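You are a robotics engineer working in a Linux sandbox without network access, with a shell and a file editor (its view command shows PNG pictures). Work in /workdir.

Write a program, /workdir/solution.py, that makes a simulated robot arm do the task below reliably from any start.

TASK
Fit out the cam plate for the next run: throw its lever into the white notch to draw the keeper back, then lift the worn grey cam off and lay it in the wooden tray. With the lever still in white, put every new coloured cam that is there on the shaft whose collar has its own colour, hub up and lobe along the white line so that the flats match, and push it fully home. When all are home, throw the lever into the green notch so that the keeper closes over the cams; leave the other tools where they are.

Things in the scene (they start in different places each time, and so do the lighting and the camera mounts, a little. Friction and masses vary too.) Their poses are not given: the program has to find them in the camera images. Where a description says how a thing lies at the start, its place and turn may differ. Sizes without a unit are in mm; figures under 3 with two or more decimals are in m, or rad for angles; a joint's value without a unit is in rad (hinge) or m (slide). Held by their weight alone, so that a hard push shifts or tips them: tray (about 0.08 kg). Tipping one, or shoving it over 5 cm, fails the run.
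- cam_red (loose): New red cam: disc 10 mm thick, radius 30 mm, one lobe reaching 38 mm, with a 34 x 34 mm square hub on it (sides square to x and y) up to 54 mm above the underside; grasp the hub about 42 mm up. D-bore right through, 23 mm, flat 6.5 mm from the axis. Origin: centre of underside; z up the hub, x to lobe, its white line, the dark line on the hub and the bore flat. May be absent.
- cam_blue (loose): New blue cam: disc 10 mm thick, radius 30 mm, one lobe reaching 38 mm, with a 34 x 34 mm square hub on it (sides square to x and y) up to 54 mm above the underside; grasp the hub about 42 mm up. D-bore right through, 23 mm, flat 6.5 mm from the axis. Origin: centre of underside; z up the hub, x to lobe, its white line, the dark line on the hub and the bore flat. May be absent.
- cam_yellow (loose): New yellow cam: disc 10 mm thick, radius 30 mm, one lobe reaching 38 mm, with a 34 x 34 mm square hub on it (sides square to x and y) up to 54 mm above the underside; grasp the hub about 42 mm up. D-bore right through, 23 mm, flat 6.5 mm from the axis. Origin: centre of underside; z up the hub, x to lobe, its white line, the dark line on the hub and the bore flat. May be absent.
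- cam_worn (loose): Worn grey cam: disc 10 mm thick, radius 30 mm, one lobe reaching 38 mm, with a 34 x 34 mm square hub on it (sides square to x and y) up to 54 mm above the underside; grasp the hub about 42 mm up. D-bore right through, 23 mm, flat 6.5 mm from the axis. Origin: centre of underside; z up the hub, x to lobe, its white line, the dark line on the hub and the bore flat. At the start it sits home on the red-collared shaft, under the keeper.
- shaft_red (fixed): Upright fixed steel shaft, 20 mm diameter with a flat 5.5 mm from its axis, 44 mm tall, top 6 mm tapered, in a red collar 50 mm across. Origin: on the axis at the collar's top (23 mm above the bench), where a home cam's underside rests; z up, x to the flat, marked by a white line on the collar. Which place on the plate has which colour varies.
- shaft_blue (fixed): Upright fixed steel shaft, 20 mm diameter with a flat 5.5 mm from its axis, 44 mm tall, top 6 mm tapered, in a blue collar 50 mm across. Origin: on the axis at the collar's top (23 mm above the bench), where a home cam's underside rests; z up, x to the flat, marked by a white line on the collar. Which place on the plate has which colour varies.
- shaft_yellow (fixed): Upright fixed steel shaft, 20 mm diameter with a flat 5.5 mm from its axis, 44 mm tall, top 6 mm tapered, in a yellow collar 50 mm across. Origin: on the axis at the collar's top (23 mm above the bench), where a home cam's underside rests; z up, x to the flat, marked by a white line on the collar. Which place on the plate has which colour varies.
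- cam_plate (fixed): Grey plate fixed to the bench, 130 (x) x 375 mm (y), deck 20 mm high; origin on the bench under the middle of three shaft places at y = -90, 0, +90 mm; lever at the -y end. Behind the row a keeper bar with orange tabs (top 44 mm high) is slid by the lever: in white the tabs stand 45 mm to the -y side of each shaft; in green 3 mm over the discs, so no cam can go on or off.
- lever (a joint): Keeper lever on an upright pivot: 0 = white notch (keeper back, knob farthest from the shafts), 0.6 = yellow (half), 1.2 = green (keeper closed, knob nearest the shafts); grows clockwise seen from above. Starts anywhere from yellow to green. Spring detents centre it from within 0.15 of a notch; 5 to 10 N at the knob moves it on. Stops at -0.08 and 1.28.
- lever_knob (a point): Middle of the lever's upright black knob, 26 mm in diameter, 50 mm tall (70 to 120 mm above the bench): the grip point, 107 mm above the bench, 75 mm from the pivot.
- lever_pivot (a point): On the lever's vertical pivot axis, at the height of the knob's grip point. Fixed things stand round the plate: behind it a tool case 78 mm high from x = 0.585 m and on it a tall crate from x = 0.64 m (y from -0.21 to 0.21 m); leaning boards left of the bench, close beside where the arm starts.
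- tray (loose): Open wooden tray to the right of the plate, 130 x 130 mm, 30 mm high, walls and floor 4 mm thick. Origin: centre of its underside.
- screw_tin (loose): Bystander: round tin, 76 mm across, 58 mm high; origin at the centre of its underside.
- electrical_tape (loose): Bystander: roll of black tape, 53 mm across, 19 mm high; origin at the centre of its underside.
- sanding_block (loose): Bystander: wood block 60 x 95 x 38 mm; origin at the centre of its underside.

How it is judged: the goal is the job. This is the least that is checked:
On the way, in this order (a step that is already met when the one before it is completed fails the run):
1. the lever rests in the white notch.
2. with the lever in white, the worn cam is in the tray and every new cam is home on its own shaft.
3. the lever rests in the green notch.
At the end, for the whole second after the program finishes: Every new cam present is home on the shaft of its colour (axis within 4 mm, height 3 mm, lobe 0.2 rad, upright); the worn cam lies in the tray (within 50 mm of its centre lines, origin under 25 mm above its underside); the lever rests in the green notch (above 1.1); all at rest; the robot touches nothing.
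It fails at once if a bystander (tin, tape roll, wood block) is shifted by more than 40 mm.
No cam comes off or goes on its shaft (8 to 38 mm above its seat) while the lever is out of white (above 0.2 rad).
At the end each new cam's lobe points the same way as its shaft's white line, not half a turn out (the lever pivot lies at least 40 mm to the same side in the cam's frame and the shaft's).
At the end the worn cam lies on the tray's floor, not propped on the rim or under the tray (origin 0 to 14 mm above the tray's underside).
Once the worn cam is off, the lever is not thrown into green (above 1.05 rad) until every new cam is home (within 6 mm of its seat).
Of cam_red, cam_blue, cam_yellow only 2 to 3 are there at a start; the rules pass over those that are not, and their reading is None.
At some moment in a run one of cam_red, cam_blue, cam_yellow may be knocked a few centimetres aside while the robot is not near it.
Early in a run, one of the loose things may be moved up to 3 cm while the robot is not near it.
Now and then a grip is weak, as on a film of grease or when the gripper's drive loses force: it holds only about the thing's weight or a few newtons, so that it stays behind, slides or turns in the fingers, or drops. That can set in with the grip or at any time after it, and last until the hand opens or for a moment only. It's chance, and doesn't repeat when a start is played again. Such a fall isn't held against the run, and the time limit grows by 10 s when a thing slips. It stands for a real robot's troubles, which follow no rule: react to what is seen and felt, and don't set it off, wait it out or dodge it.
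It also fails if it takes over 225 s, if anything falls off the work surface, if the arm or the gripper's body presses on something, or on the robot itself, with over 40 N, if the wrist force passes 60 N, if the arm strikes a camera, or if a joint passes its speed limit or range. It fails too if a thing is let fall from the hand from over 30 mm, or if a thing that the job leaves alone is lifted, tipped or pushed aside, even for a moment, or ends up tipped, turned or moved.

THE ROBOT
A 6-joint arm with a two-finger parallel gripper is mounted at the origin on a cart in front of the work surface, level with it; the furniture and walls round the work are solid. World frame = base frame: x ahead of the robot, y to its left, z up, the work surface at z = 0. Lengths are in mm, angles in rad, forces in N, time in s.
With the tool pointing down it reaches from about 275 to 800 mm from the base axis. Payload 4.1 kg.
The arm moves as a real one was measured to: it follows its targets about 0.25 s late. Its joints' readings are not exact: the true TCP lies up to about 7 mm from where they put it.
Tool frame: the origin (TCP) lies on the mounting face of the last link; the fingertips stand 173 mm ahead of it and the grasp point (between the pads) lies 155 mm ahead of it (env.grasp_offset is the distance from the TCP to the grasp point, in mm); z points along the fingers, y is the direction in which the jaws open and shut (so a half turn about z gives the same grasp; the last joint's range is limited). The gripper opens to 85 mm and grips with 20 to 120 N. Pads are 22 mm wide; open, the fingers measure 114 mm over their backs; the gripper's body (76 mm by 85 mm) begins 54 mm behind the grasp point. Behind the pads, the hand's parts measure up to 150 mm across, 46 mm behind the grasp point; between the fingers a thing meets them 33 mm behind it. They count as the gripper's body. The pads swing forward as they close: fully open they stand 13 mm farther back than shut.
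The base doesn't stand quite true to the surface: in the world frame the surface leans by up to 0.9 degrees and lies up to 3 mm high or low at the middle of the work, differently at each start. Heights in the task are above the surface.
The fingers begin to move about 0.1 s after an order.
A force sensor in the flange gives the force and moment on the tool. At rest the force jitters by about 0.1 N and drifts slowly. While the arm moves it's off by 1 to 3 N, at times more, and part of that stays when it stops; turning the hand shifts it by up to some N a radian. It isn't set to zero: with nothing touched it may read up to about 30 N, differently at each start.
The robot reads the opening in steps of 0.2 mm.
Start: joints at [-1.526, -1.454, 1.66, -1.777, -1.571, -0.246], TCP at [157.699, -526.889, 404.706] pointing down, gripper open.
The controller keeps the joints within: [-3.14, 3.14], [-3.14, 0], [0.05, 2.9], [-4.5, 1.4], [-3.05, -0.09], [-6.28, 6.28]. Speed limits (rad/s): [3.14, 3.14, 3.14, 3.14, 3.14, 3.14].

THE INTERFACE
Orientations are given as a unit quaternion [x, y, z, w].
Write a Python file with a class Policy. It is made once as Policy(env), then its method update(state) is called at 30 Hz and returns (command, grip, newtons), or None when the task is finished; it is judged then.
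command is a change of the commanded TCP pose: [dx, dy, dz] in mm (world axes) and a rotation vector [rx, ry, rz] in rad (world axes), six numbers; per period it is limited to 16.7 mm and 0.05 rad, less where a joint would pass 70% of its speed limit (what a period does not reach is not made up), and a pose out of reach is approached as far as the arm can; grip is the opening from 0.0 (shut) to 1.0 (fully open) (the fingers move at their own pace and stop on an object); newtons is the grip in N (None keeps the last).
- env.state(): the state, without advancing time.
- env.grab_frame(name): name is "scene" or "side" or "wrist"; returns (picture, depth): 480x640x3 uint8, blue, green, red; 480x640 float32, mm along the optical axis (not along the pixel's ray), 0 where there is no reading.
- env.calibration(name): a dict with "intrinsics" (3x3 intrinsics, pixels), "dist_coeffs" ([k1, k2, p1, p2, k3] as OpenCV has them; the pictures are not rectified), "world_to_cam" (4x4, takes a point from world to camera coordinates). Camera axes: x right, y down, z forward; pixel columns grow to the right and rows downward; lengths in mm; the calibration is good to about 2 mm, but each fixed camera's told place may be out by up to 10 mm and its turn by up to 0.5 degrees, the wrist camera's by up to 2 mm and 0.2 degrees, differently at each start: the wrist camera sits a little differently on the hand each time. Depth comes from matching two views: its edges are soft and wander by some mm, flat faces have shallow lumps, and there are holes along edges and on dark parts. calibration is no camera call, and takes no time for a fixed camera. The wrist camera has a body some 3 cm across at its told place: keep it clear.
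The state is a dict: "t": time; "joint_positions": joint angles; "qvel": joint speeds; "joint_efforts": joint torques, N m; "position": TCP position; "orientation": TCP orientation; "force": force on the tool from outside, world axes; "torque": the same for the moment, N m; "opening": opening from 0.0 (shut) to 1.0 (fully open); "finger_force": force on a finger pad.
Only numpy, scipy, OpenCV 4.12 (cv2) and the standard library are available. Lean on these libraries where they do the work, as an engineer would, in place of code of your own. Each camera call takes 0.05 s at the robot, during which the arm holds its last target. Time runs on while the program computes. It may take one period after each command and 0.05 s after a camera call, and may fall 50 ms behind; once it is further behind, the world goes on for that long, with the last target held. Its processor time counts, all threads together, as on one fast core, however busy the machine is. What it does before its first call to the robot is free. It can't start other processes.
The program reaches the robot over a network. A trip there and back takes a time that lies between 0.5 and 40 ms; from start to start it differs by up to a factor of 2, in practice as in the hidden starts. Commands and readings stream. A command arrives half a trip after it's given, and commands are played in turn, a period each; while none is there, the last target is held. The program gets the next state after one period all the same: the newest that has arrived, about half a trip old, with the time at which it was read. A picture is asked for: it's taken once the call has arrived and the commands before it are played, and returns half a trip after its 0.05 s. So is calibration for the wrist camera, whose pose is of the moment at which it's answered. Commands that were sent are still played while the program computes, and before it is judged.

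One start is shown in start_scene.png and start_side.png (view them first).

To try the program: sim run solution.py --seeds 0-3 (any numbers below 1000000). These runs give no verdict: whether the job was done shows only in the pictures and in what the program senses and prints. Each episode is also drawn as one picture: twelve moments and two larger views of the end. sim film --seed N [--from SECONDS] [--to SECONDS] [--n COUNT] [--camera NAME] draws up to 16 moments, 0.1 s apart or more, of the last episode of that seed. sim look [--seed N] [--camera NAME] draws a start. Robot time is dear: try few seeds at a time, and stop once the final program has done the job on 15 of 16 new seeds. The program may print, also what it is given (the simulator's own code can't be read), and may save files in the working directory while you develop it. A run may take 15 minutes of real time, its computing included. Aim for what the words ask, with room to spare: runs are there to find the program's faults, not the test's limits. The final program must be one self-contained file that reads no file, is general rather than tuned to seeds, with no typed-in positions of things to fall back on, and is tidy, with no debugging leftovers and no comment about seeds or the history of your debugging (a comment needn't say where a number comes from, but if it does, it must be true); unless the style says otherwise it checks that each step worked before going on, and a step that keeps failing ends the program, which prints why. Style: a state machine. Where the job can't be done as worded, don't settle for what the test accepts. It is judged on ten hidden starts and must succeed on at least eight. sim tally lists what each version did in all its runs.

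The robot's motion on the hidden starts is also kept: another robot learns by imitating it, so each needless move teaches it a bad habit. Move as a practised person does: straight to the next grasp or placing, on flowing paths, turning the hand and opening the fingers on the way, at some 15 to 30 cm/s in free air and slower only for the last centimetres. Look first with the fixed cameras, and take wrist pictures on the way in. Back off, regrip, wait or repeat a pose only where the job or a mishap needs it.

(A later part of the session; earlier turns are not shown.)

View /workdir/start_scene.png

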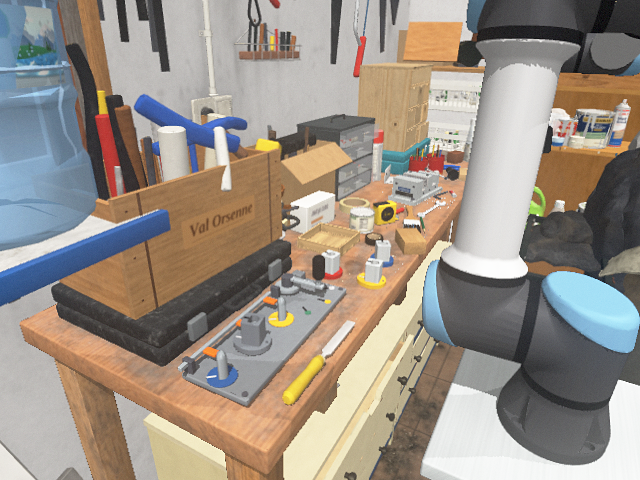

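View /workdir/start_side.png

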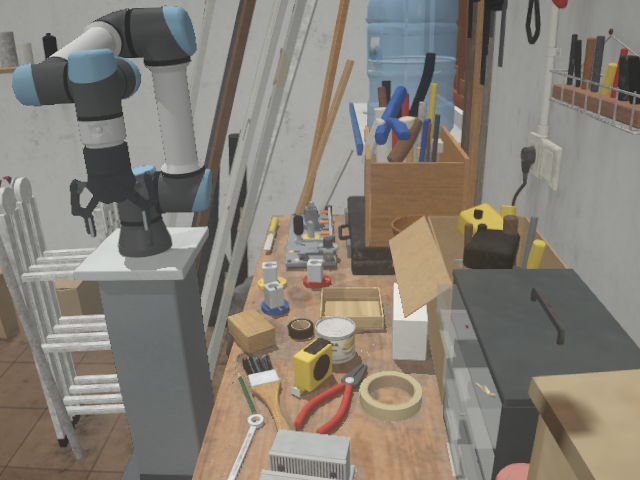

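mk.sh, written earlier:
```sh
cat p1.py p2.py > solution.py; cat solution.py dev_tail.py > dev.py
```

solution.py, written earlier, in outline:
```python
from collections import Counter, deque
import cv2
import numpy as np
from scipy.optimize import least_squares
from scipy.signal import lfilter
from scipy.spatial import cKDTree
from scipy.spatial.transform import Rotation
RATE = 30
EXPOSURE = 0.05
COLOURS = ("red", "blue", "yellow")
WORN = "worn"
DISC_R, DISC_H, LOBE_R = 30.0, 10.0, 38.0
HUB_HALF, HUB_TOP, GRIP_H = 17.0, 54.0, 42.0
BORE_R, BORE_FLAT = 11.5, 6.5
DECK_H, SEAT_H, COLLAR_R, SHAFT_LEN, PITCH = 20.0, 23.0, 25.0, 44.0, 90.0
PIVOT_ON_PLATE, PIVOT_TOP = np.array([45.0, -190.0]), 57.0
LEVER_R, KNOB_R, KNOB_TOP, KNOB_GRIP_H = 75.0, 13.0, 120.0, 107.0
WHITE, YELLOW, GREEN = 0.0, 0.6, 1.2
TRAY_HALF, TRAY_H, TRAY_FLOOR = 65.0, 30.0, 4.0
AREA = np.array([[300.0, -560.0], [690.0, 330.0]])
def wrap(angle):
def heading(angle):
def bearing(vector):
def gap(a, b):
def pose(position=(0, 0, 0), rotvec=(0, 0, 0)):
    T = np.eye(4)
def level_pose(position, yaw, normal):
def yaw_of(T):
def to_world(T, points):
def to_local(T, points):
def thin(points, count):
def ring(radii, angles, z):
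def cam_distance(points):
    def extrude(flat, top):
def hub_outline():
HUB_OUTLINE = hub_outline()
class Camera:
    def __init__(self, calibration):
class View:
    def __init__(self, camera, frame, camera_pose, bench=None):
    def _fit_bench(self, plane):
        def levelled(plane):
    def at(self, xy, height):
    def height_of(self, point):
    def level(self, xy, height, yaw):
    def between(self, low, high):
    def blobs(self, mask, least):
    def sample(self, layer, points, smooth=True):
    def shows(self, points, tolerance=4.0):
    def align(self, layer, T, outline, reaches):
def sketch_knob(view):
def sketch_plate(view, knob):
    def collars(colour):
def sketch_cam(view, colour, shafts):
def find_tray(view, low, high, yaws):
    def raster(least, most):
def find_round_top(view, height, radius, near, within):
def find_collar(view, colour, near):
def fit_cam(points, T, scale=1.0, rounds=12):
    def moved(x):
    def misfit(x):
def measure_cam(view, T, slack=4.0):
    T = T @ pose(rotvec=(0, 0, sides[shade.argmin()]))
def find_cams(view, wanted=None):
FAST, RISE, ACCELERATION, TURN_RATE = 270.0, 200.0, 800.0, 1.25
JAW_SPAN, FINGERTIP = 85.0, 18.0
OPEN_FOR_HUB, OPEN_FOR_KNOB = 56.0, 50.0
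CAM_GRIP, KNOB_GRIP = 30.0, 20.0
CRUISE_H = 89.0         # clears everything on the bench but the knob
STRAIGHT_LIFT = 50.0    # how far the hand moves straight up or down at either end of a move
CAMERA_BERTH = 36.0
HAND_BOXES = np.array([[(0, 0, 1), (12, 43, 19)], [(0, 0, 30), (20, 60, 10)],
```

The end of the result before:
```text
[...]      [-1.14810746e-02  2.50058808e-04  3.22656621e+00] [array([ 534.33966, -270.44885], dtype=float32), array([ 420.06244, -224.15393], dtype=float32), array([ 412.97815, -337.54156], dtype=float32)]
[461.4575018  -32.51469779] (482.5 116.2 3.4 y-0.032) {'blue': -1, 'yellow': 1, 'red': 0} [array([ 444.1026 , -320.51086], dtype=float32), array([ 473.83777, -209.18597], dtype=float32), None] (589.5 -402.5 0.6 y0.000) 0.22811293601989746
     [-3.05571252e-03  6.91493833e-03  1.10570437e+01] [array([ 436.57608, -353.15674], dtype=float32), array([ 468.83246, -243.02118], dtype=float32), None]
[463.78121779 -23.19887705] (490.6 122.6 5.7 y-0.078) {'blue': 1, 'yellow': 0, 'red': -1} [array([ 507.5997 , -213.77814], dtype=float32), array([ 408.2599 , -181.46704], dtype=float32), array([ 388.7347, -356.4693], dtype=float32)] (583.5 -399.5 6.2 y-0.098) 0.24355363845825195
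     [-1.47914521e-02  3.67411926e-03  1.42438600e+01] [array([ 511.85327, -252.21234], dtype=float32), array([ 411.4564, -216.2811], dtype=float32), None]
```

```bash
cd /workdir; cat > ev.py <<'E'
import pickle,sys,numpy as np
np.set_printoptions(precision=1,suppress=True,linewidth=220,threshold=10**6)
d=pickle.load(open(sys.argv[1],'rb'))
if len(sys.argv)==2: print('\n'.join(d['ev']))
else:
    L=d['log'];m=(L[:,0]>float(sys.argv[2]))&(L[:,0]<float(sys.argv[3]));k=int(sys.argv[4]) if len(sys.argv)>4 else 1
    for r in L[m][::k]: print('%.2f'%r[0],r[1:4],'%.2f'%r[4],r[7:10]-r[1:4],'F',r[13:16],'M',r[16:19]*100,r[19:21])
E
cat > go.sh <<'E'
sh mk.sh; sim run ${2:-dev.py} --seeds $1 | tee out.txt
E
sh go.sh 0; python3 ev.py $(grep -o 'd/r.*pkl' out.txt)
```

```text
seed 0: ran (39.7 s, 0.12 s of it while the program computed)
  peaks (forces smoothed over 0.04 s; joint_speed as a share of its limit): {'wrist_N': 40.05, 'joint_speed': 0.5}
  printed:
    Done: the cams are home and the keeper is closed.
    d/r218876184.pkl
seed 0 drawn, picture: /workdir/pics/film_10_0.png
1 run
0.12 >> survey worn
0.16 >> grip lever worn
2.02  look 2 [ 343. -228.  250.]
2.02   cams ['yellow', 'red'] {'red': '(389.9 -225.5 6.2 y0.162 t0.008)', 'yellow': '(389.3 -335.0 6.1 y-0.899 t0.004)'}
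2.52  look 3 [ 405. -127.  239.]
2.52   lever True [451.2 -55.1 127. ] [ 505.1 -102.    59.7] 1.214 r71.4
2.78  look 4 [433. -82. 207.]
2.78   lever True [452.2 -54.7 127.5] [ 505.1 -102.    59.7] 1.227 r71.0
2.78   cams ['worn'] {'worn': '(483.7 91.2 30.7 y0.270 t0.008)'}
3.88 >> throw lever worn
5.62  look 5 [ 439. -137.  114.]
5.62   lever True [ 446.  -137.7  127.3] [ 505.1 -102.    59.7] -0.047 r69.1
5.62 >> next cam worn
5.62 >> pick worn
7.02  look 6 [465. -11. 159.]
7.02   cams ['worn'] {'worn': '(485.6 91.5 31.5 y0.270 t0.007)'}
7.02   seat blue True (476.8 1.7 31.3 y-0.899 t0.001)
7.02   seat yellow True (494.4 181.5 31.5 y-0.634 t0.001)
7.45  look 7 [480.  72. 159.]
7.45   cams ['worn'] {'worn': '(486.3 91.2 32.1 y0.264 t0.007)'}
7.45   seat blue True (476.9 1.1 31.9 y-0.873 t0.004)
7.45   seat yellow True (495.0 181.1 32.4 y-0.631 t0.004)
9.65 >> lay in tray worn
11.68  look 8 [ 497. -230.  184.]
11.68   cams [] {}
11.68   tray True (571.5 -360.5 0.8 y0.000 t0.008) (575.0 -363.0 6.8 y0.000 t0.002)
12.22  look 9 [ 555. -342.  158.]
12.22   held True (0.5 -1.9 -42.4 y0.008 t0.006)
12.22   tray True (575.0 -363.0 6.8 y0.000 t0.002) (572.5 -359.5 6.4 y0.000 t0.002)
13.58  look 10 [ 564. -358.   52.]
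13.58 >> next cam worn
13.58 >> pick yellow
14.68  look 11 [ 503. -351.  118.]
14.68   cams [] {}
15.18  look 12 [ 412. -339.  118.]
15.18   cams ['yellow'] {'yellow': '(390.9 -333.4 6.0 y-0.890 t0.010)'}
17.38 >> carry to shaft yellow
20.32  look 13 [482. 161. 149.]
20.32   held True (2.2 -1.5 -42.5 y-1.571 t0.008)
20.32   seat yellow True (496.7 181.3 33.1 y-0.601 t0.004)
20.32 >> push home yellow
22.52  look 14 [494. 181.  75.]
22.52   home True (0.9 0.7 0.3 y-0.004 t0.003) h23.1
22.52 >> next cam yellow
22.52 >> pick red
24.45  look 15 [ 417. -125.  159.]
24.45   cams [] {}
24.85  look 16 [ 397. -202.  148.]
24.85   cams ['red'] {'red': '(393.4 -223.7 6.3 y0.161 t0.007)'}
27.05 >> carry to shaft red
29.71  look 17 [479. 108. 149.]
29.71   held True (-2.0 -1.3 -42.3 y1.569 t0.009)
29.71   seat red True (484.8 93.0 33.0 y0.241 t0.008)
29.71 >> push home red
31.94  look 18 [487.  91.  74.]
31.94   home True (1.2 -0.3 -0.6 y0.009 t0.002) h23.0
31.94 >> next cam red
31.94 >> grip lever red
33.58  look 19 [460. -45. 159.]
33.58   lever True [ 444.8 -137.6  128. ] [ 505.1 -102.    59.7] -0.037 r70.1
34.04  look 20 [ 448. -106.  159.]
34.04   lever False [ 444.8 -137.6  128. ] [ 505.1 -102.    59.7] -0.037 r70.1
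35.24 >> throw lever red
36.94  look 21 [448. -54. 115.]
36.94   lever False [ 444.8 -137.6  128. ] [ 505.1 -102.    59.7] -0.037 r70.1
37.84  look 22 [448. -54. 166.]
37.84   lever True [453.2 -54.2 127.9] [ 505.1 -102.    59.7] 1.242 r70.6
37.84 >> withdraw red
```

View /workdir/pics/film_10_0.png

```bash
cd /workdir; cat > fr.py <<'E'
import pickle,sys,numpy as np,cv2
d=pickle.load(open(sys.argv[1],'rb'));I=[]
for i in sys.argv[2:]:
    f=d['fr'][int(i)];im=f['img'].copy();cv2.putText(im,'%s %.1f %s'%(i,f['t'],f['name']),(5,470),0,.7,(0,255,0),2);I.append(im)
while len(I)%3:I.append(I[0]*0)
cv2.imwrite('a.png',np.vstack([np.hstack(I[i:i+3]) for i in range(0,len(I),3)]))
E
cat > pl.py <<'E'
import pickle,sys,numpy as np,cv2
d=pickle.load(open(sys.argv[1],'rb'));L=d['log'];t=L[:,0];W=1900;im=np.full((1000,W,3),255,'u1')
def p(y,lo,hi,row,c):
    cv2.polylines(im,[np.c_[t/t[-1]*W,(row+1)*250-(y-lo)/(hi-lo)*240-5].astype('i4')],False,c,1)
C=[(0,0,255),(0,150,0),(255,0,0)]
p(L[:,3],0,260,0,C[2]);p(L[:,1]-350,0,260,0,C[0]);p(L[:,2],-450,250,0,C[1])
v=np.linalg.norm(np.gradient(L[:,1:4],t,axis=0),axis=1);p(v,0,400,1,(0,0,0));p(L[:,4],-3,3,1,C[0])
for i in range(3):p(L[:,13+i]-L[0,13+i],-45,45,2,C[i])
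p(L[:,19],0,85,3,C[0]);p(L[:,20],0,85,3,C[2])
for s in range(0,int(t[-1]),2):cv2.putText(im,str(s),(int(s/t[-1]*W),995),0,.4,(0,0,0));im[::6,int(s/t[-1]*W)]=128
im[::250]=128
cv2.imwrite('b.png',im)
E
f=d/r218876184.pkl; python3 fr.py $f 2 5 9 11 13 14 17 20 21; python3 pl.py $f
```

View /workdir/a.png

View /workdir/b.png

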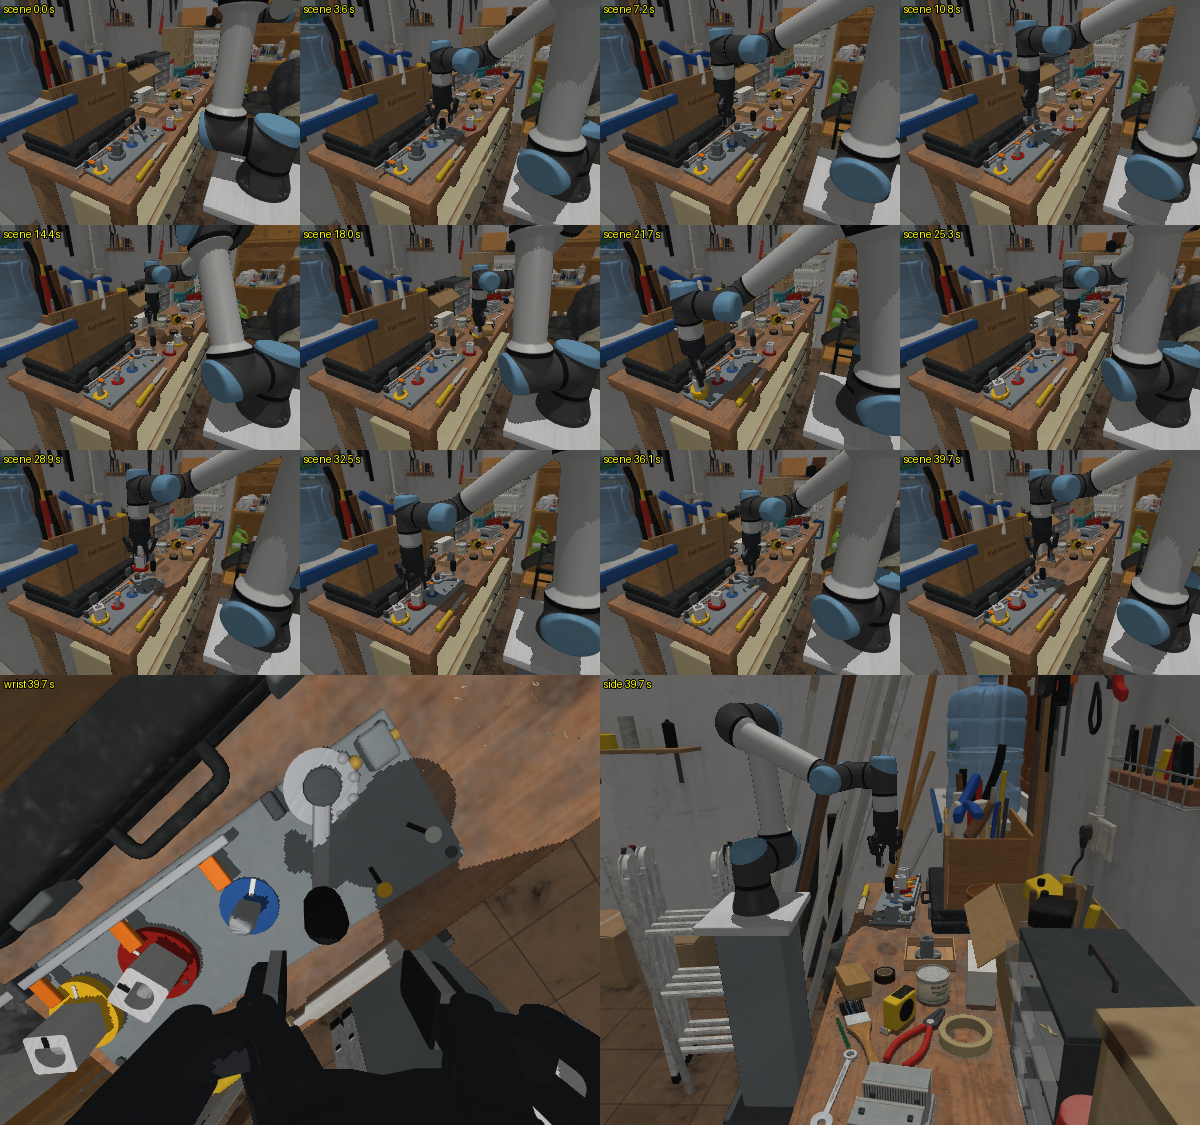

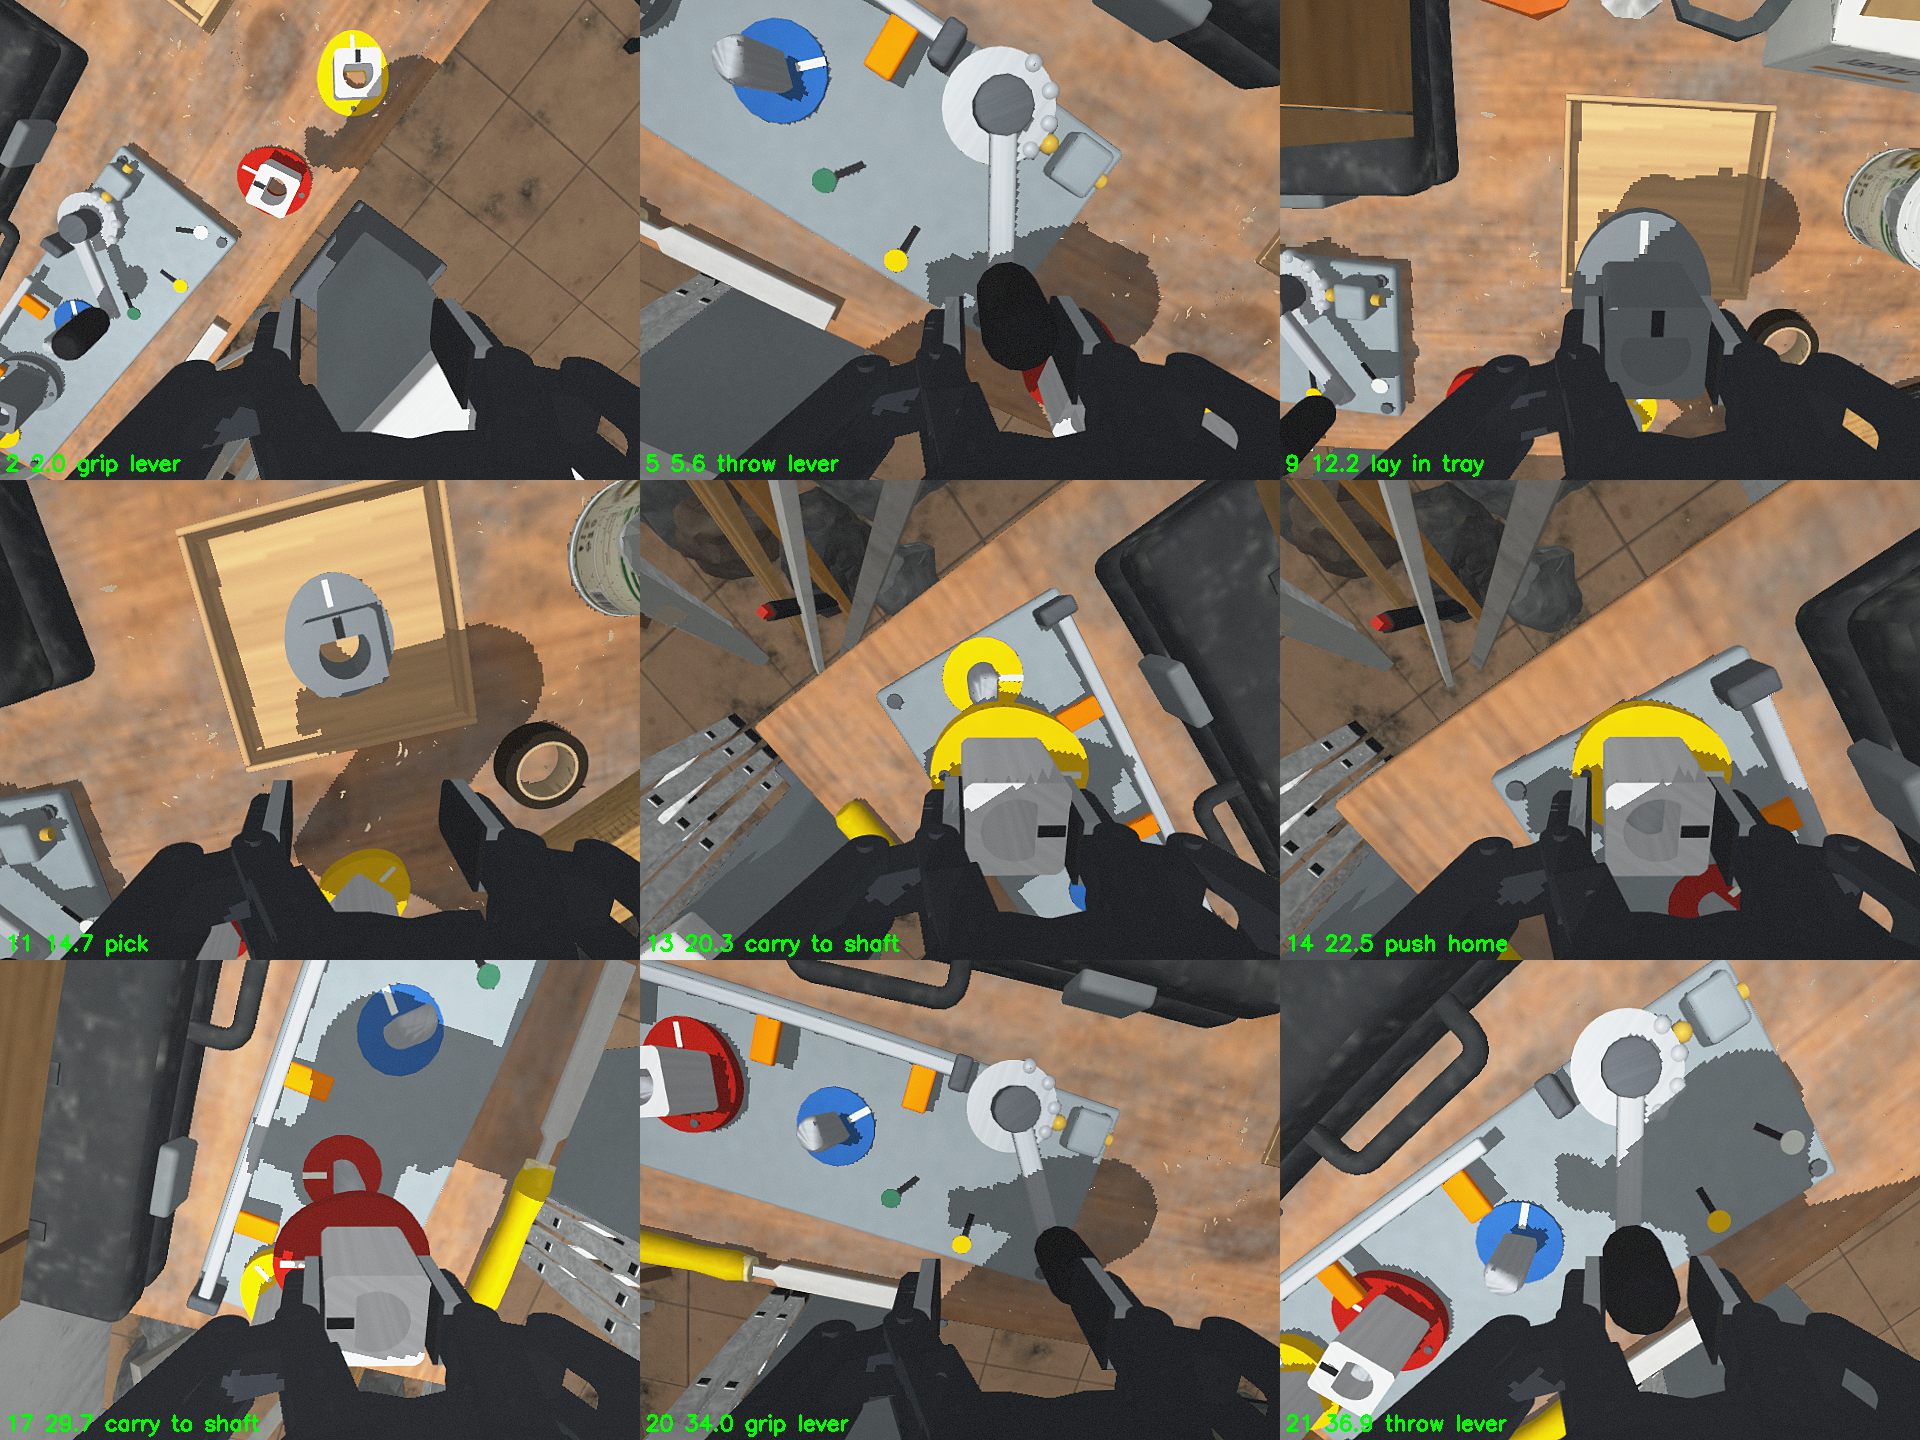

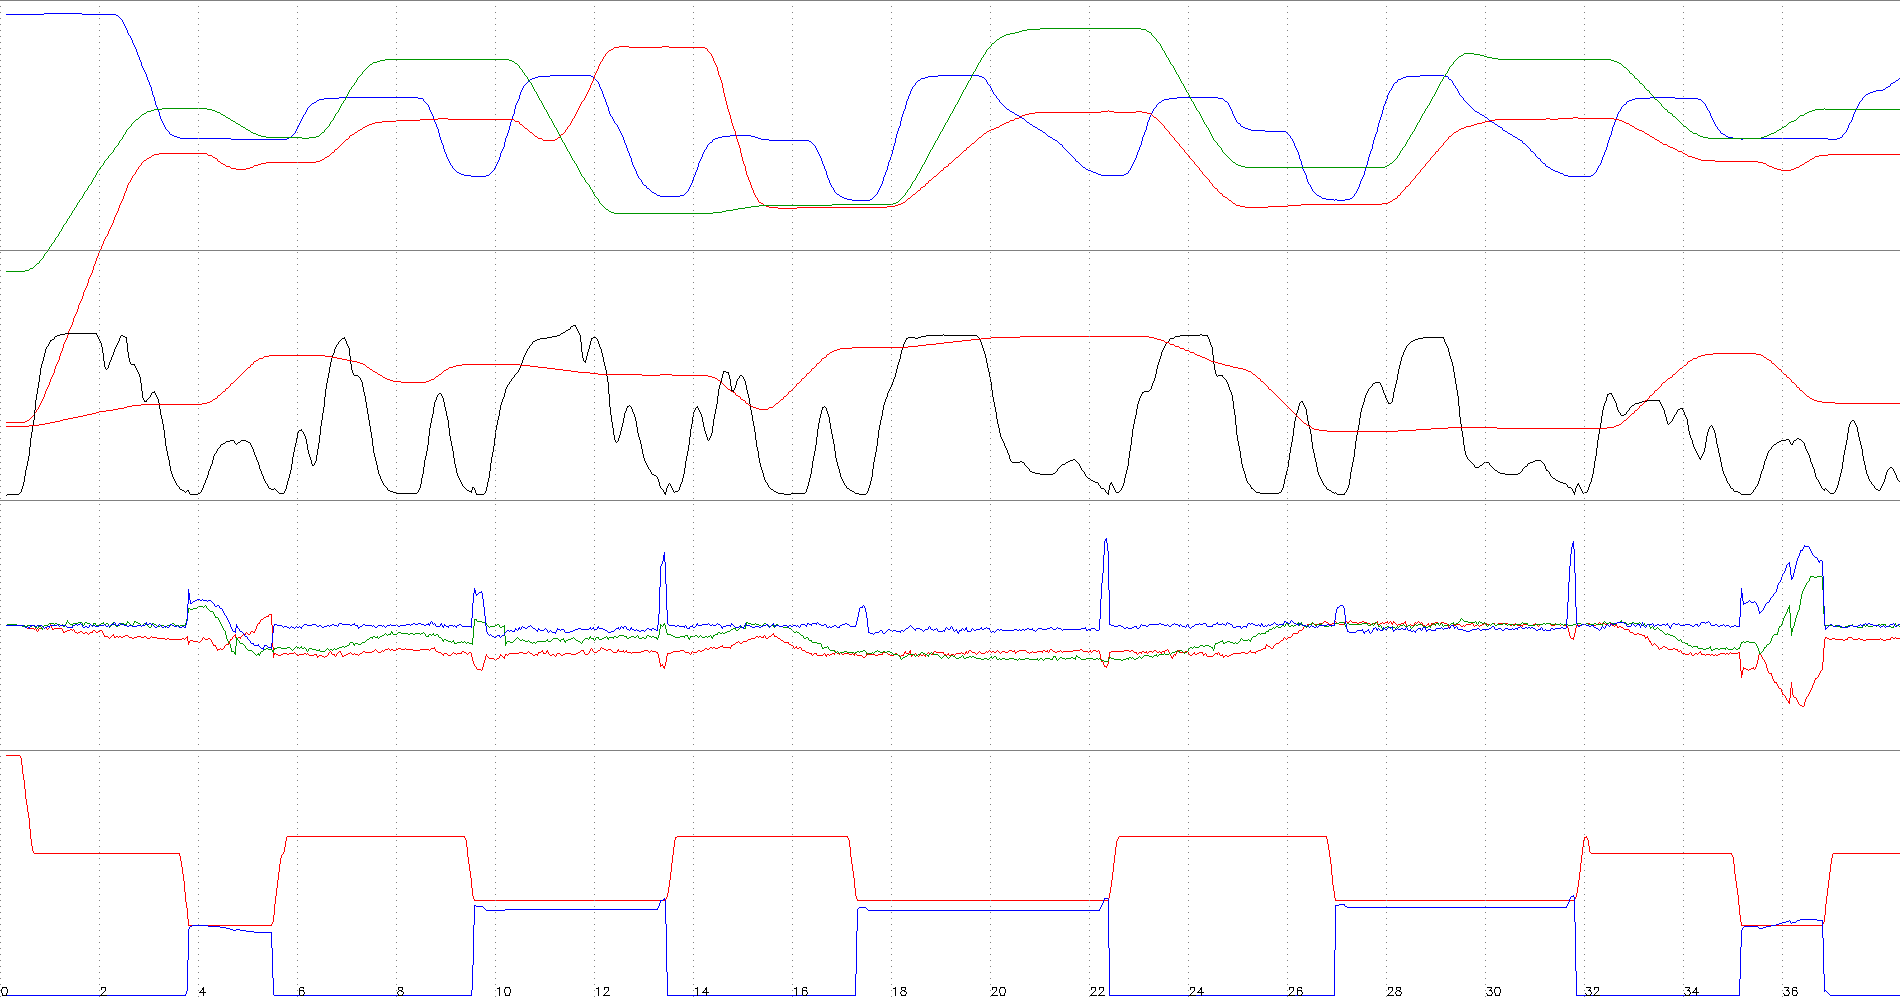

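```bash
cd /workdir; f=d/r218876184.pkl; python3 ev.py $f 13.0 13.6; echo; python3 ev.py $f 21.0 22.6; echo;python3 ev.py $f 34.9 37 2; cat > ld.py <<'E'
from solution import *
import pickle,sys,time
np.set_printoptions(precision=2,suppress=True,linewidth=220)
def load(fn):
    d=pickle.load(open(fn,'rb'));C={k:Camera(c) for k,c in d['cal'].items()}
    def V(i):
        f=d['fr'][i];return View(C[f['cam']],(f['img'],f['depth']),f['pose'],f['bench'])
    return d,V
def sh(T): return None if T is None else '(%.1f %.1f %.1f y%.3f t%.3f)'%(*T[:3,3],yaw_of(T),np.arccos(T[2,2]))
E
python3 - <<'E'
from ld import *
d,V=load('d/r218876184.pkl');v=V(5)
print(v.height[60:270:8,335:395:4].round().astype(int))
E
```

```text
13.02 [ 564.1 -357.9   64.8] -0.00 [  0.    0.  -11.6] F [-6.8 -0.9 -9.4] M [-11.7  24.5   6.6] [33.4 30.4]
13.05 [ 564.1 -357.9   62.9] -0.00 [  0.    0.  -10.6] F [-7.  -0.4 -8.8] M [-9.4 23.9  6.7] [33.4 30.4]
13.08 [ 564.1 -357.9   61.3] -0.00 [ 0.   0.  -9.8] F [-6.9  0.1 -8.2] M [-8.2 24.1  7.1] [33.4 30.4]
13.12 [ 564.1 -357.9   59.8] -0.00 [ 0.  -0.  -9.1] F [-7.7  0.1 -8.7] M [-8.5 25.9  7.2] [33.4 30.4]
13.15 [ 564.  -357.9   58.5] -0.00 [ 0.  -0.  -8.6] F [-6.9 -0.3 -9. ] M [-9.6 24.2  6.9] [33.4 30.4]
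13.18 [ 564.  -357.9   57.3] -0.00 [ 0.1 -0.  -8.3] F [-7.5 -0.  -8.5] M [-9.5 24.9  7.1] [33.4 30.4]
13.22 [ 564.  -357.9   56.2] -0.00 [ 0.1 -0.  -8. ] F [-7.3 -0.5 -8.8] M [-10.5  25.    7.4] [33.4 30.4]
13.25 [ 564.  -357.9   55.1] -0.00 [ 0.1 -0.  -7.3] F [-7.7 -0.4 -9.1] M [-11.1  26.6   7.9] [33.4 30.4]
13.28 [ 564.  -357.9   54.1] -0.00 [ 0.1 -0.  -6.3] F [-7.6 -1.1 -9. ] M [-13.1  25.5   7.3] [33.4 30.4]
13.32 [ 564.  -357.9   53.1] -0.00 [ 0.1 -0.1  0. ] F [-10.5   0.9  -0.9] M [15.4 81.4  7.6] [33.4 31.7]
13.35 [ 564.3 -358.1   52.8] 0.00 [-0.2  0.2  0.3] F [-12.8   4.2  14.9] M [ 84.7 139.4   9. ] [33.4 33.6]
13.38 [ 564.6 -358.3   52.7] 0.00 [-0.5  0.4  0.5] F [-12.1   3.8  16. ] M [ 83.5 132.3   9.4] [33.4 33.5]
13.42 [ 564.8 -358.5   52.7] 0.00 [-0.7  0.6  0.5] F [-13.8   5.   19.9] M [115.  167.6  10.7] [33.4 34. ]
13.45 [ 564.8 -358.5   52.7] 0.00 [-0.7  0.6  0.4] F [-12.1   3.5  13.5] M [ 74.  120.   10.1] [33.4 33.3]
13.48 [ 564.7 -358.5   52.7] 0.00 [-0.6  0.6  0.4] F [-8.   0.5 -6.5] M [-6.7 24.1  8.3] [34.8  0. ]
13.52 [ 564.3 -358.1   52.1] 0.00 [-0.2  0.2  1.9] F [-8.   0.6 -7.3] M [-5.4 29.4  7.9] [39.2  0. ]

21.02 [493.5 180.1 123.7] 0.97 [ 0.4  0.4 -9.8] F [-7.4 -8.3 -8.5] M [-33.   18.1  10.3] [33.4 30. ]
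21.05 [493.6 180.1 122.6] 0.97 [ 0.3  0.3 -9.8] F [-7.8 -8.9 -8.7] M [-34.1  19.7  11.7] [33.4 30. ]
21.08 [493.6 180.2 121.4] 0.97 [ 0.3  0.3 -9.8] F [-7.1 -9.1 -8.6] M [-33.9  18.2  11. ] [33.4 30. ]
21.12 [493.7 180.3 120.3] 0.97 [ 0.2  0.2 -9.8] F [-7.3 -8.4 -8.8] M [-33.8  19.7  10.9] [33.4 30. ]
21.15 [493.7 180.3 119.1] 0.97 [ 0.2  0.2 -9.8] F [-7.  -8.5 -8.5] M [-34.   18.5  11.4] [33.4 30. ]
21.18 [493.7 180.4 118. ] 0.97 [  0.2   0.1 -10.4] F [-7.6 -8.4 -8.3] M [-33.3  19.6  11.4] [33.4 30. ]
21.22 [493.8 180.4 116.8] 0.97 [  0.2   0.1 -11.2] F [-6.6 -8.7 -8. ] M [-33.   18.1  10.5] [33.4 30. ]
21.25 [493.8 180.4 115.7] 0.97 [  0.1   0.1 -12.1] F [-6.9 -8.7 -8.4] M [-34.   18.6  10.6] [33.4 30. ]
21.28 [493.8 180.4 114.5] 0.97 [  0.1   0.1 -12.9] F [-7.4 -7.5 -8.6] M [-31.5  19.5  10.3] [33.4 30. ]
21.32 [493.8 180.5 113.3] 0.97 [  0.1   0.1 -13.7] F [-7.9 -7.7 -8.9] M [-30.9  20.8  10.5] [33.4 30. ]
21.35 [493.8 180.5 112. ] 0.97 [  0.1   0.1 -14.4] F [-7.2 -9.  -8. ] M [-34.   18.3  11.4] [33.4 30. ]
21.38 [493.8 180.5 110.6] 0.97 [  0.1   0.1 -15. ] F [-7.3 -8.6 -8.4] M [-33.9  18.3  10.9] [33.4 30. ]
21.42 [493.9 180.5 109.1] 0.97 [  0.1   0.  -15.4] F [-6.9 -8.  -8.4] M [-32.5  16.6  10.3] [33.4 30. ]
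21.45 [493.8 180.5 107.4] 0.97 [  0.1   0.  -15.8] F [-7.7 -8.2 -9. ] M [-32.   20.2  10.4] [33.4 30. ]
21.48 [493.8 180.5 105.7] 0.97 [  0.1   0.  -16.1] F [-7.5 -8.4 -8.7] M [-32.8  18.7  10.6] [33.4 30. ]
21.52 [493.9 180.5 104. ] 0.97 [  0.1   0.  -16.3] F [-7.3 -8.7 -8.9] M [-34.1  17.5  10.5] [33.4 30. ]
21.55 [493.9 180.5 102.2] 0.97 [  0.1   0.  -16.5] F [-7.5 -8.2 -8.7] M [-33.8  16.3  10.1] [33.4 30. ]
21.58 [493.9 180.5 100.3] 0.97 [  0.1   0.  -16.7] F [-7.4 -8.5 -8.8] M [-33.3  17.4  10.2] [33.4 30. ]
21.62 [493.9 180.5  98.5] 0.97 [  0.1   0.  -16.4] F [-7.4 -8.5 -8.7] M [-34.2  19.3  11.2] [33.4 30. ]
21.65 [493.9 180.5  96.5] 0.97 [  0.1   0.  -15.7] F [-7.3 -7.9 -8.6] M [-33.1  18.7  10.2] [33.4 30. ]
21.68 [493.9 180.5  94.6] 0.97 [  0.1   0.  -14.4] F [-7.1 -8.4 -8.7] M [-34.4  18.3  10.9] [33.4 30. ]
21.72 [493.9 180.5  92.6] 0.97 [  0.1   0.  -13. ] F [-7.1 -8.8 -8.7] M [-34.3  19.   10.7] [33.4 30. ]
21.75 [493.9 180.5  90.7] 0.97 [  0.1   0.  -11.7] F [-6.9 -7.2 -8.7] M [-30.6  17.1  10.4] [33.4 30. ]
21.78 [493.9 180.5  88.9] 0.97 [  0.1   0.  -10.5] F [-6.8 -8.  -8.8] M [-32.6  17.4  10.1] [33.4 30. ]
21.82 [493.9 180.5  87.2] 0.97 [ 0.1  0.  -9.3] F [-6.6 -8.3 -8.7] M [-33.   18.4  10.5] [33.4 30. ]
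21.85 [494.  180.5  85.8] 0.97 [ 0.   0.  -8.5] F [-6.6 -8.7 -8.3] M [-33.7  17.1  10.8] [33.4 30. ]
21.88 [493.9 180.5  84.4] 0.97 [ 0.1  0.  -7.7] F [-7.2 -8.9 -8.2] M [-34.6  18.6  10.3] [33.4 30. ]
21.92 [493.9 180.5  83.2] 0.97 [ 0.1  0.  -7. ] F [-7.5 -8.5 -8.1] M [-33.8  19.2  10.7] [33.4 30. ]
21.95 [493.9 180.5  82.1] 0.97 [ 0.1  0.  -6.6] F [-7.5 -8.3 -9. ] M [-32.9  19.3  10.8] [33.4 30. ]
21.98 [493.9 180.5  81.2] 0.97 [ 0.1  0.  -6.2] F [-7.8 -8.5 -8.6] M [-33.4  20.   11.1] [33.4 30. ]
22.02 [493.9 180.5  80.3] 0.97 [ 0.1  0.  -5.9] F [-7.2 -8.5 -9. ] M [-33.8  18.1  10.5] [33.4 30. ]
22.05 [493.9 180.5  79.5] 0.97 [ 0.1  0.  -5.6] F [-7.6 -8.4 -8.3] M [-32.5  19.6  10.8] [33.4 30. ]
22.08 [493.9 180.5  78.7] 0.97 [ 0.1  0.  -5.5] F [-7.1 -8.7 -8.5] M [-33.9  18.   10.6] [33.4 30. ]
22.12 [493.9 180.5  78. ] 0.97 [ 0.1  0.  -5.3] F [-7.  -8.7 -8.9] M [-33.5  18.7  10.8] [33.4 30. ]
22.15 [493.9 180.5  77.3] 0.97 [ 0.1  0.  -5.2] F [-7.3 -8.4 -9. ] M [-33.6  17.1  10.7] [33.4 30. ]
22.18 [493.9 180.5  76.7] 0.97 [ 0.1  0.  -5.2] F [-7.1 -8.7 -9.1] M [-34.8  18.   11.4] [33.4 30. ]
22.22 [493.9 180.5  76. ] 0.97 [ 0.1  0.  -5.1] F [-7.3 -8.4 -8.9] M [-32.7  18.7  10.7] [33.4 30. ]
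22.25 [494.1 180.6  75.6] 0.97 [-0.1  0.   0. ] F [-10.9  -9.1   6.6] M [-45.7  78.6  11.3] [33.4 31.9]
22.28 [494.5 180.6  75.5] 0.97 [-0.5 -0.   0.1] F [-11.6  -9.   14.3] M [-43.8 124.3  11.9] [33.4 32.8]
22.32 [494.9 180.7  75.4] 0.97 [-0.8 -0.1  0.2] F [-13.1  -9.3  23.9] M [-46.7 192.4  12.1] [33.4 34.1]
22.35 [495.1 180.7  75.4] 0.97 [-1.1 -0.1  0.2] F [-13.2  -9.3  25.5] M [-43.9 207.4  13.2] [33.4 34.3]
22.38 [495.2 180.7  75.5] 0.97 [-1.2 -0.2  0.1] F [-11.3  -9.3  19.5] M [-38.2 156.5  11.5] [33.4 33.7]
22.42 [495.  180.7  75.5] 0.97 [-1.  -0.1  0.2] F [-7.6 -8.  -7. ] M [-29.   22.7  10.8] [34.8  0. ]
22.45 [494.4 180.6  74.8] 0.97 [-0.4 -0.   1.6] F [-7.4 -8.4 -7.4] M [-33.6  22.8  10.3] [39.2  0. ]
22.55 [494.  180.6  74.9] 0.97 [-0.   0.   3.2] F [-7.3 -8.8 -7.5] M [-34.6  18.2  11.1] [54.  0.]
22.58 [494.  180.6  75. ] 0.97 [-0.   0.   5.5] F [-7.2 -8.7 -7.2] M [-34.4  18.4  11.3] [55.7  0. ]

34.91 [ 440.6 -140.1  116.9] 0.53 [-0.  -0.1 -2.4] F [-8.3 -4.8 -7.4] M [-24.4  25.3   9.2] [49.9  0. ]
34.98 [ 440.6 -140.1  116. ] 0.53 [-0.  -0.  -1.4] F [-8.1 -4.8 -7.5] M [-23.9  24.7   9.3] [49.9  0. ]
35.04 [ 440.6 -140.1  115.4] 0.53 [-0.  -0.  -0.8] F [-8.1 -4.3 -7.4] M [-23.6  23.9   8.9] [44.1  0. ]
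35.11 [ 440.5 -140.1  115.1] 0.53 [-0.  -0.  -0.5] F [-7.7 -4.6 -7.7] M [-24.3  22.7   8.5] [34.3  0. ]
35.17 [ 440.4 -140.1  114.8] 0.53 [ 0.1 -0.1 -0.2] F [-17.3  -2.2   6.5] M [ 57.4 235.1  23.5] [24.7 22.7]
35.24 [ 440.5 -140.1  114.9] 0.53 [-0.1  0.2 -0.3] F [-13.6  -2.3   1. ] M [ 52.7 159.3  23.2] [24.7 24.1]
35.31 [ 440.5 -140.1  114.9] 0.53 [-1.   1.7 -0.3] F [-14.3  -2.    1.7] M [ 54.4 168.4  24.8] [24.7 24.2]
35.38 [ 440.5 -140.   114.9] 0.53 [-2.4  4.4 -0.3] F [-13.6  -2.3   1.6] M [ 52.6 163.7  25.1] [24.7 24.2]
35.44 [ 440.3 -139.7  114.9] 0.53 [-4.1  8.1 -0.3] F [-14.   -2.2   1.6] M [ 61.8 160.1  29.3] [24.7 24.2]
35.51 [ 439.9 -138.9  114.9] 0.51 [-5.8 12.7 -0.3] F [-9.9 -4.7 -0.6] M [ 0.1 68.9 39.7] [24.7 23.8]
35.58 [ 439.1 -137.3  114.9] 0.49 [-6.8 17.1 -0.3] F [-8.7 -6.  -2.1] M [-33.2  48.2  57.9] [24.7 23.7]
35.64 [ 437.8 -134.5  114.9] 0.45 [-6.7 20.3 -0.3] F [-10.8  -4.1  -0.5] M [ -6.9 112.2  65.1] [24.7 24. ]
35.71 [ 436.2 -130.6  114.9] 0.39 [-5.8 22.6 -0.3] F [-14.3  -2.9   1.4] M [  9.8 176.   69.7] [24.7 24.2]
35.77 [ 434.6 -126.   114.9] 0.33 [-4.5 24.2 -0.2] F [-15.6  -1.5   3.3] M [ 28.2 234.2  70.7] [24.7 24.5]
35.84 [ 433.1 -120.8  114.9] 0.26 [-2.7 25.2 -0.2] F [-19.1   0.5   4.8] M [ 54.1 296.2  72.6] [24.7 24.7]
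35.91 [ 431.9 -115.2  114.9] 0.18 [-0.8 25.7 -0.3] F [-20.2   0.8   7.4] M [ 76.8 339.1  68.5] [24.7 25. ]
35.98 [ 431.2 -109.3  114.9] 0.10 [ 1.3 25.8 -0.2] F [-21.7   3.9  10.2] M [129.9 391.5  69.1] [24.7 25.3]
36.04 [ 430.8 -103.3  114.9] 0.02 [ 3.4 25.7 -0.3] F [-24.    7.3  12.6] M [178.3 450.7  70.5] [24.7 25.7]
36.11 [431.  -97.1 115. ] -0.06 [ 5.4 25.3 -0.3] F [-25.9   9.5  15.5] M [235.9 493.9  70.3] [24.7 26.1]
36.17 [431.7 -91.1 115.1] -0.14 [ 7.5 24.9 -0.4] F [-19.    0.4   9.9] M [-16.4 338.1  58.9] [24.7 25.3]
36.24 [432.8 -85.6 115.1] -0.22 [ 9.3 24.4 -0.4] F [-24.6   4.4  13.1] M [ 82.2 467.5  56.4] [24.7 25.8]
36.31 [434.3 -79.6 115.1] -0.30 [10.3 22.1 -0.4] F [-26.2   8.5  17.5] M [171.9 543.6  54.7] [24.7 26.3]
36.38 [436.3 -73.7 115.1] -0.39 [10.2 18.6 -0.4] F [-27.8  12.8  20.7] M [273.2 599.4  55.3] [24.7 26.6]
36.44 [438.6 -68.2 115.1] -0.46 [ 9.  14.4 -0.4] F [-27.6  17.9  22.8] M [376.  606.3  56.3] [24.7 26.9]
36.51 [440.9 -63.4 115.2] -0.53 [ 6.9  9.9 -0.5] F [-24.4  20.2  22.4] M [437.7 564.   54.8] [24.7 26.9]
36.58 [443.1 -59.6 115.2] -0.59 [ 4.8  6.1 -0.5] F [-22.3  22.3  21.4] M [469.8 499.2  54.2] [24.7 26.8]
36.64 [444.8 -56.9 115.2] -0.63 [ 3.   3.3 -0.5] F [-19.1  22.   18.8] M [477.1 429.2  53.4] [24.7 26.6]
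36.71 [446.  -55.  115.3] -0.66 [ 1.8  1.5 -0.6] F [-17.   22.2  17.8] M [474.5 370.8  53.6] [24.7 26.5]
36.77 [446.8 -53.9 115.3] -0.67 [ 1.1  0.4 -0.6] F [-14.9  22.5  17.2] M [470.6 329.   55. ] [24.7 26.4]
36.84 [447.3 -53.3 115.2] -0.68 [ 0.6 -0.2 -0.5] F [-3.1  3.9 -5.5] M [49.4 17.1  8.4] [26.1  1.3]
36.98 [447.7 -53.8 114.7] -0.70 [0.2 0.3 2.2] F [-2.8  4.1 -7. ] M [ 8.6 13.9  4.4] [45.3  0. ]
[[ 34  35  33  34  34  34  35  35  33  34  34  32  33  36  35]
 [ 35  34  33  33  34  33  34  34  34  33  35  33  35  34  36]
 [ 34  34  34 -99  52  56  55  57  58  56  54  46  36  33  33]
 [ 34  36  53  57  58  58  56  57  57  56  56  56  57  44  34]
 [ 36  55  57  56  57  56  56  57  56  57  57  57  57  56  50]
 [ 55  57  57  58  57  58  56  57  57  56  56  57  57  57  55]
 [ 52  56  57  57  57  57  57  58  56  57  57  57  58  57  56]
 [ 50  57  56  57  58  56  57  58  59  56  57  57  56  57  49]
 [ 36  50  57  57  56  57  58  58  57  57  57  56  53  37  33]
 [ 33  34  38 -99  56  56  58  58  57  57  55  39  34  34  34]
 [ 34  35  34  35  54  56  56  57  56  56  53  35  35  33  34]
 [ 34  33  34  35  54  55  56  55  56  55  55  36  34  35  35]
 [ 34  36  33  36  52  57  55  56  56  56  52  34  31  31  33]
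 [ 19  21  22  27  49  55  56  56  55  56  54  21  19  21  19]
 [ 20  21  20  24  55  55  56  55  57  56 -99  21  20  20  20]
 [-99  19  19  27  54  57  55  55  55  57  54  22  20  20  20]
 [ 19  21  20  28  55  56  57  57  57  57  52  22  21  19  20]
 [ 19  20  19  24  55  56  56  57  56  56 -99  19  18  20  20]
 [ 20  19  20  27  56  57  55  54  56  56 -99  20  21  21  20]
 [ 19  20  19  28  56  56  55  55  56  56 -99  19  20  20  20]
 [ 21  20  19  24  55  56  57  56  57  54 -99  20  20  20  19]
 [ 21  20  21  34  55  56  56  57  55  56  36  20  19  21  20]
 [ 20  20  20  31  55  56  56  56  57  55  25  19  20  20  20]
 [ 20  21  21  40  55  55  56  56  56  57  32  20  20  20  20]
 [ 20  20  20  38  55  57  56  56  55  56  23  21  20  19  21]
 [ 19  20  20  36  55  57  55  56  57  56  23  20  21  20  19]
 [ 20  19  20  47  73  80  84  83  83  84  84  83 -99 -99  20]]
```

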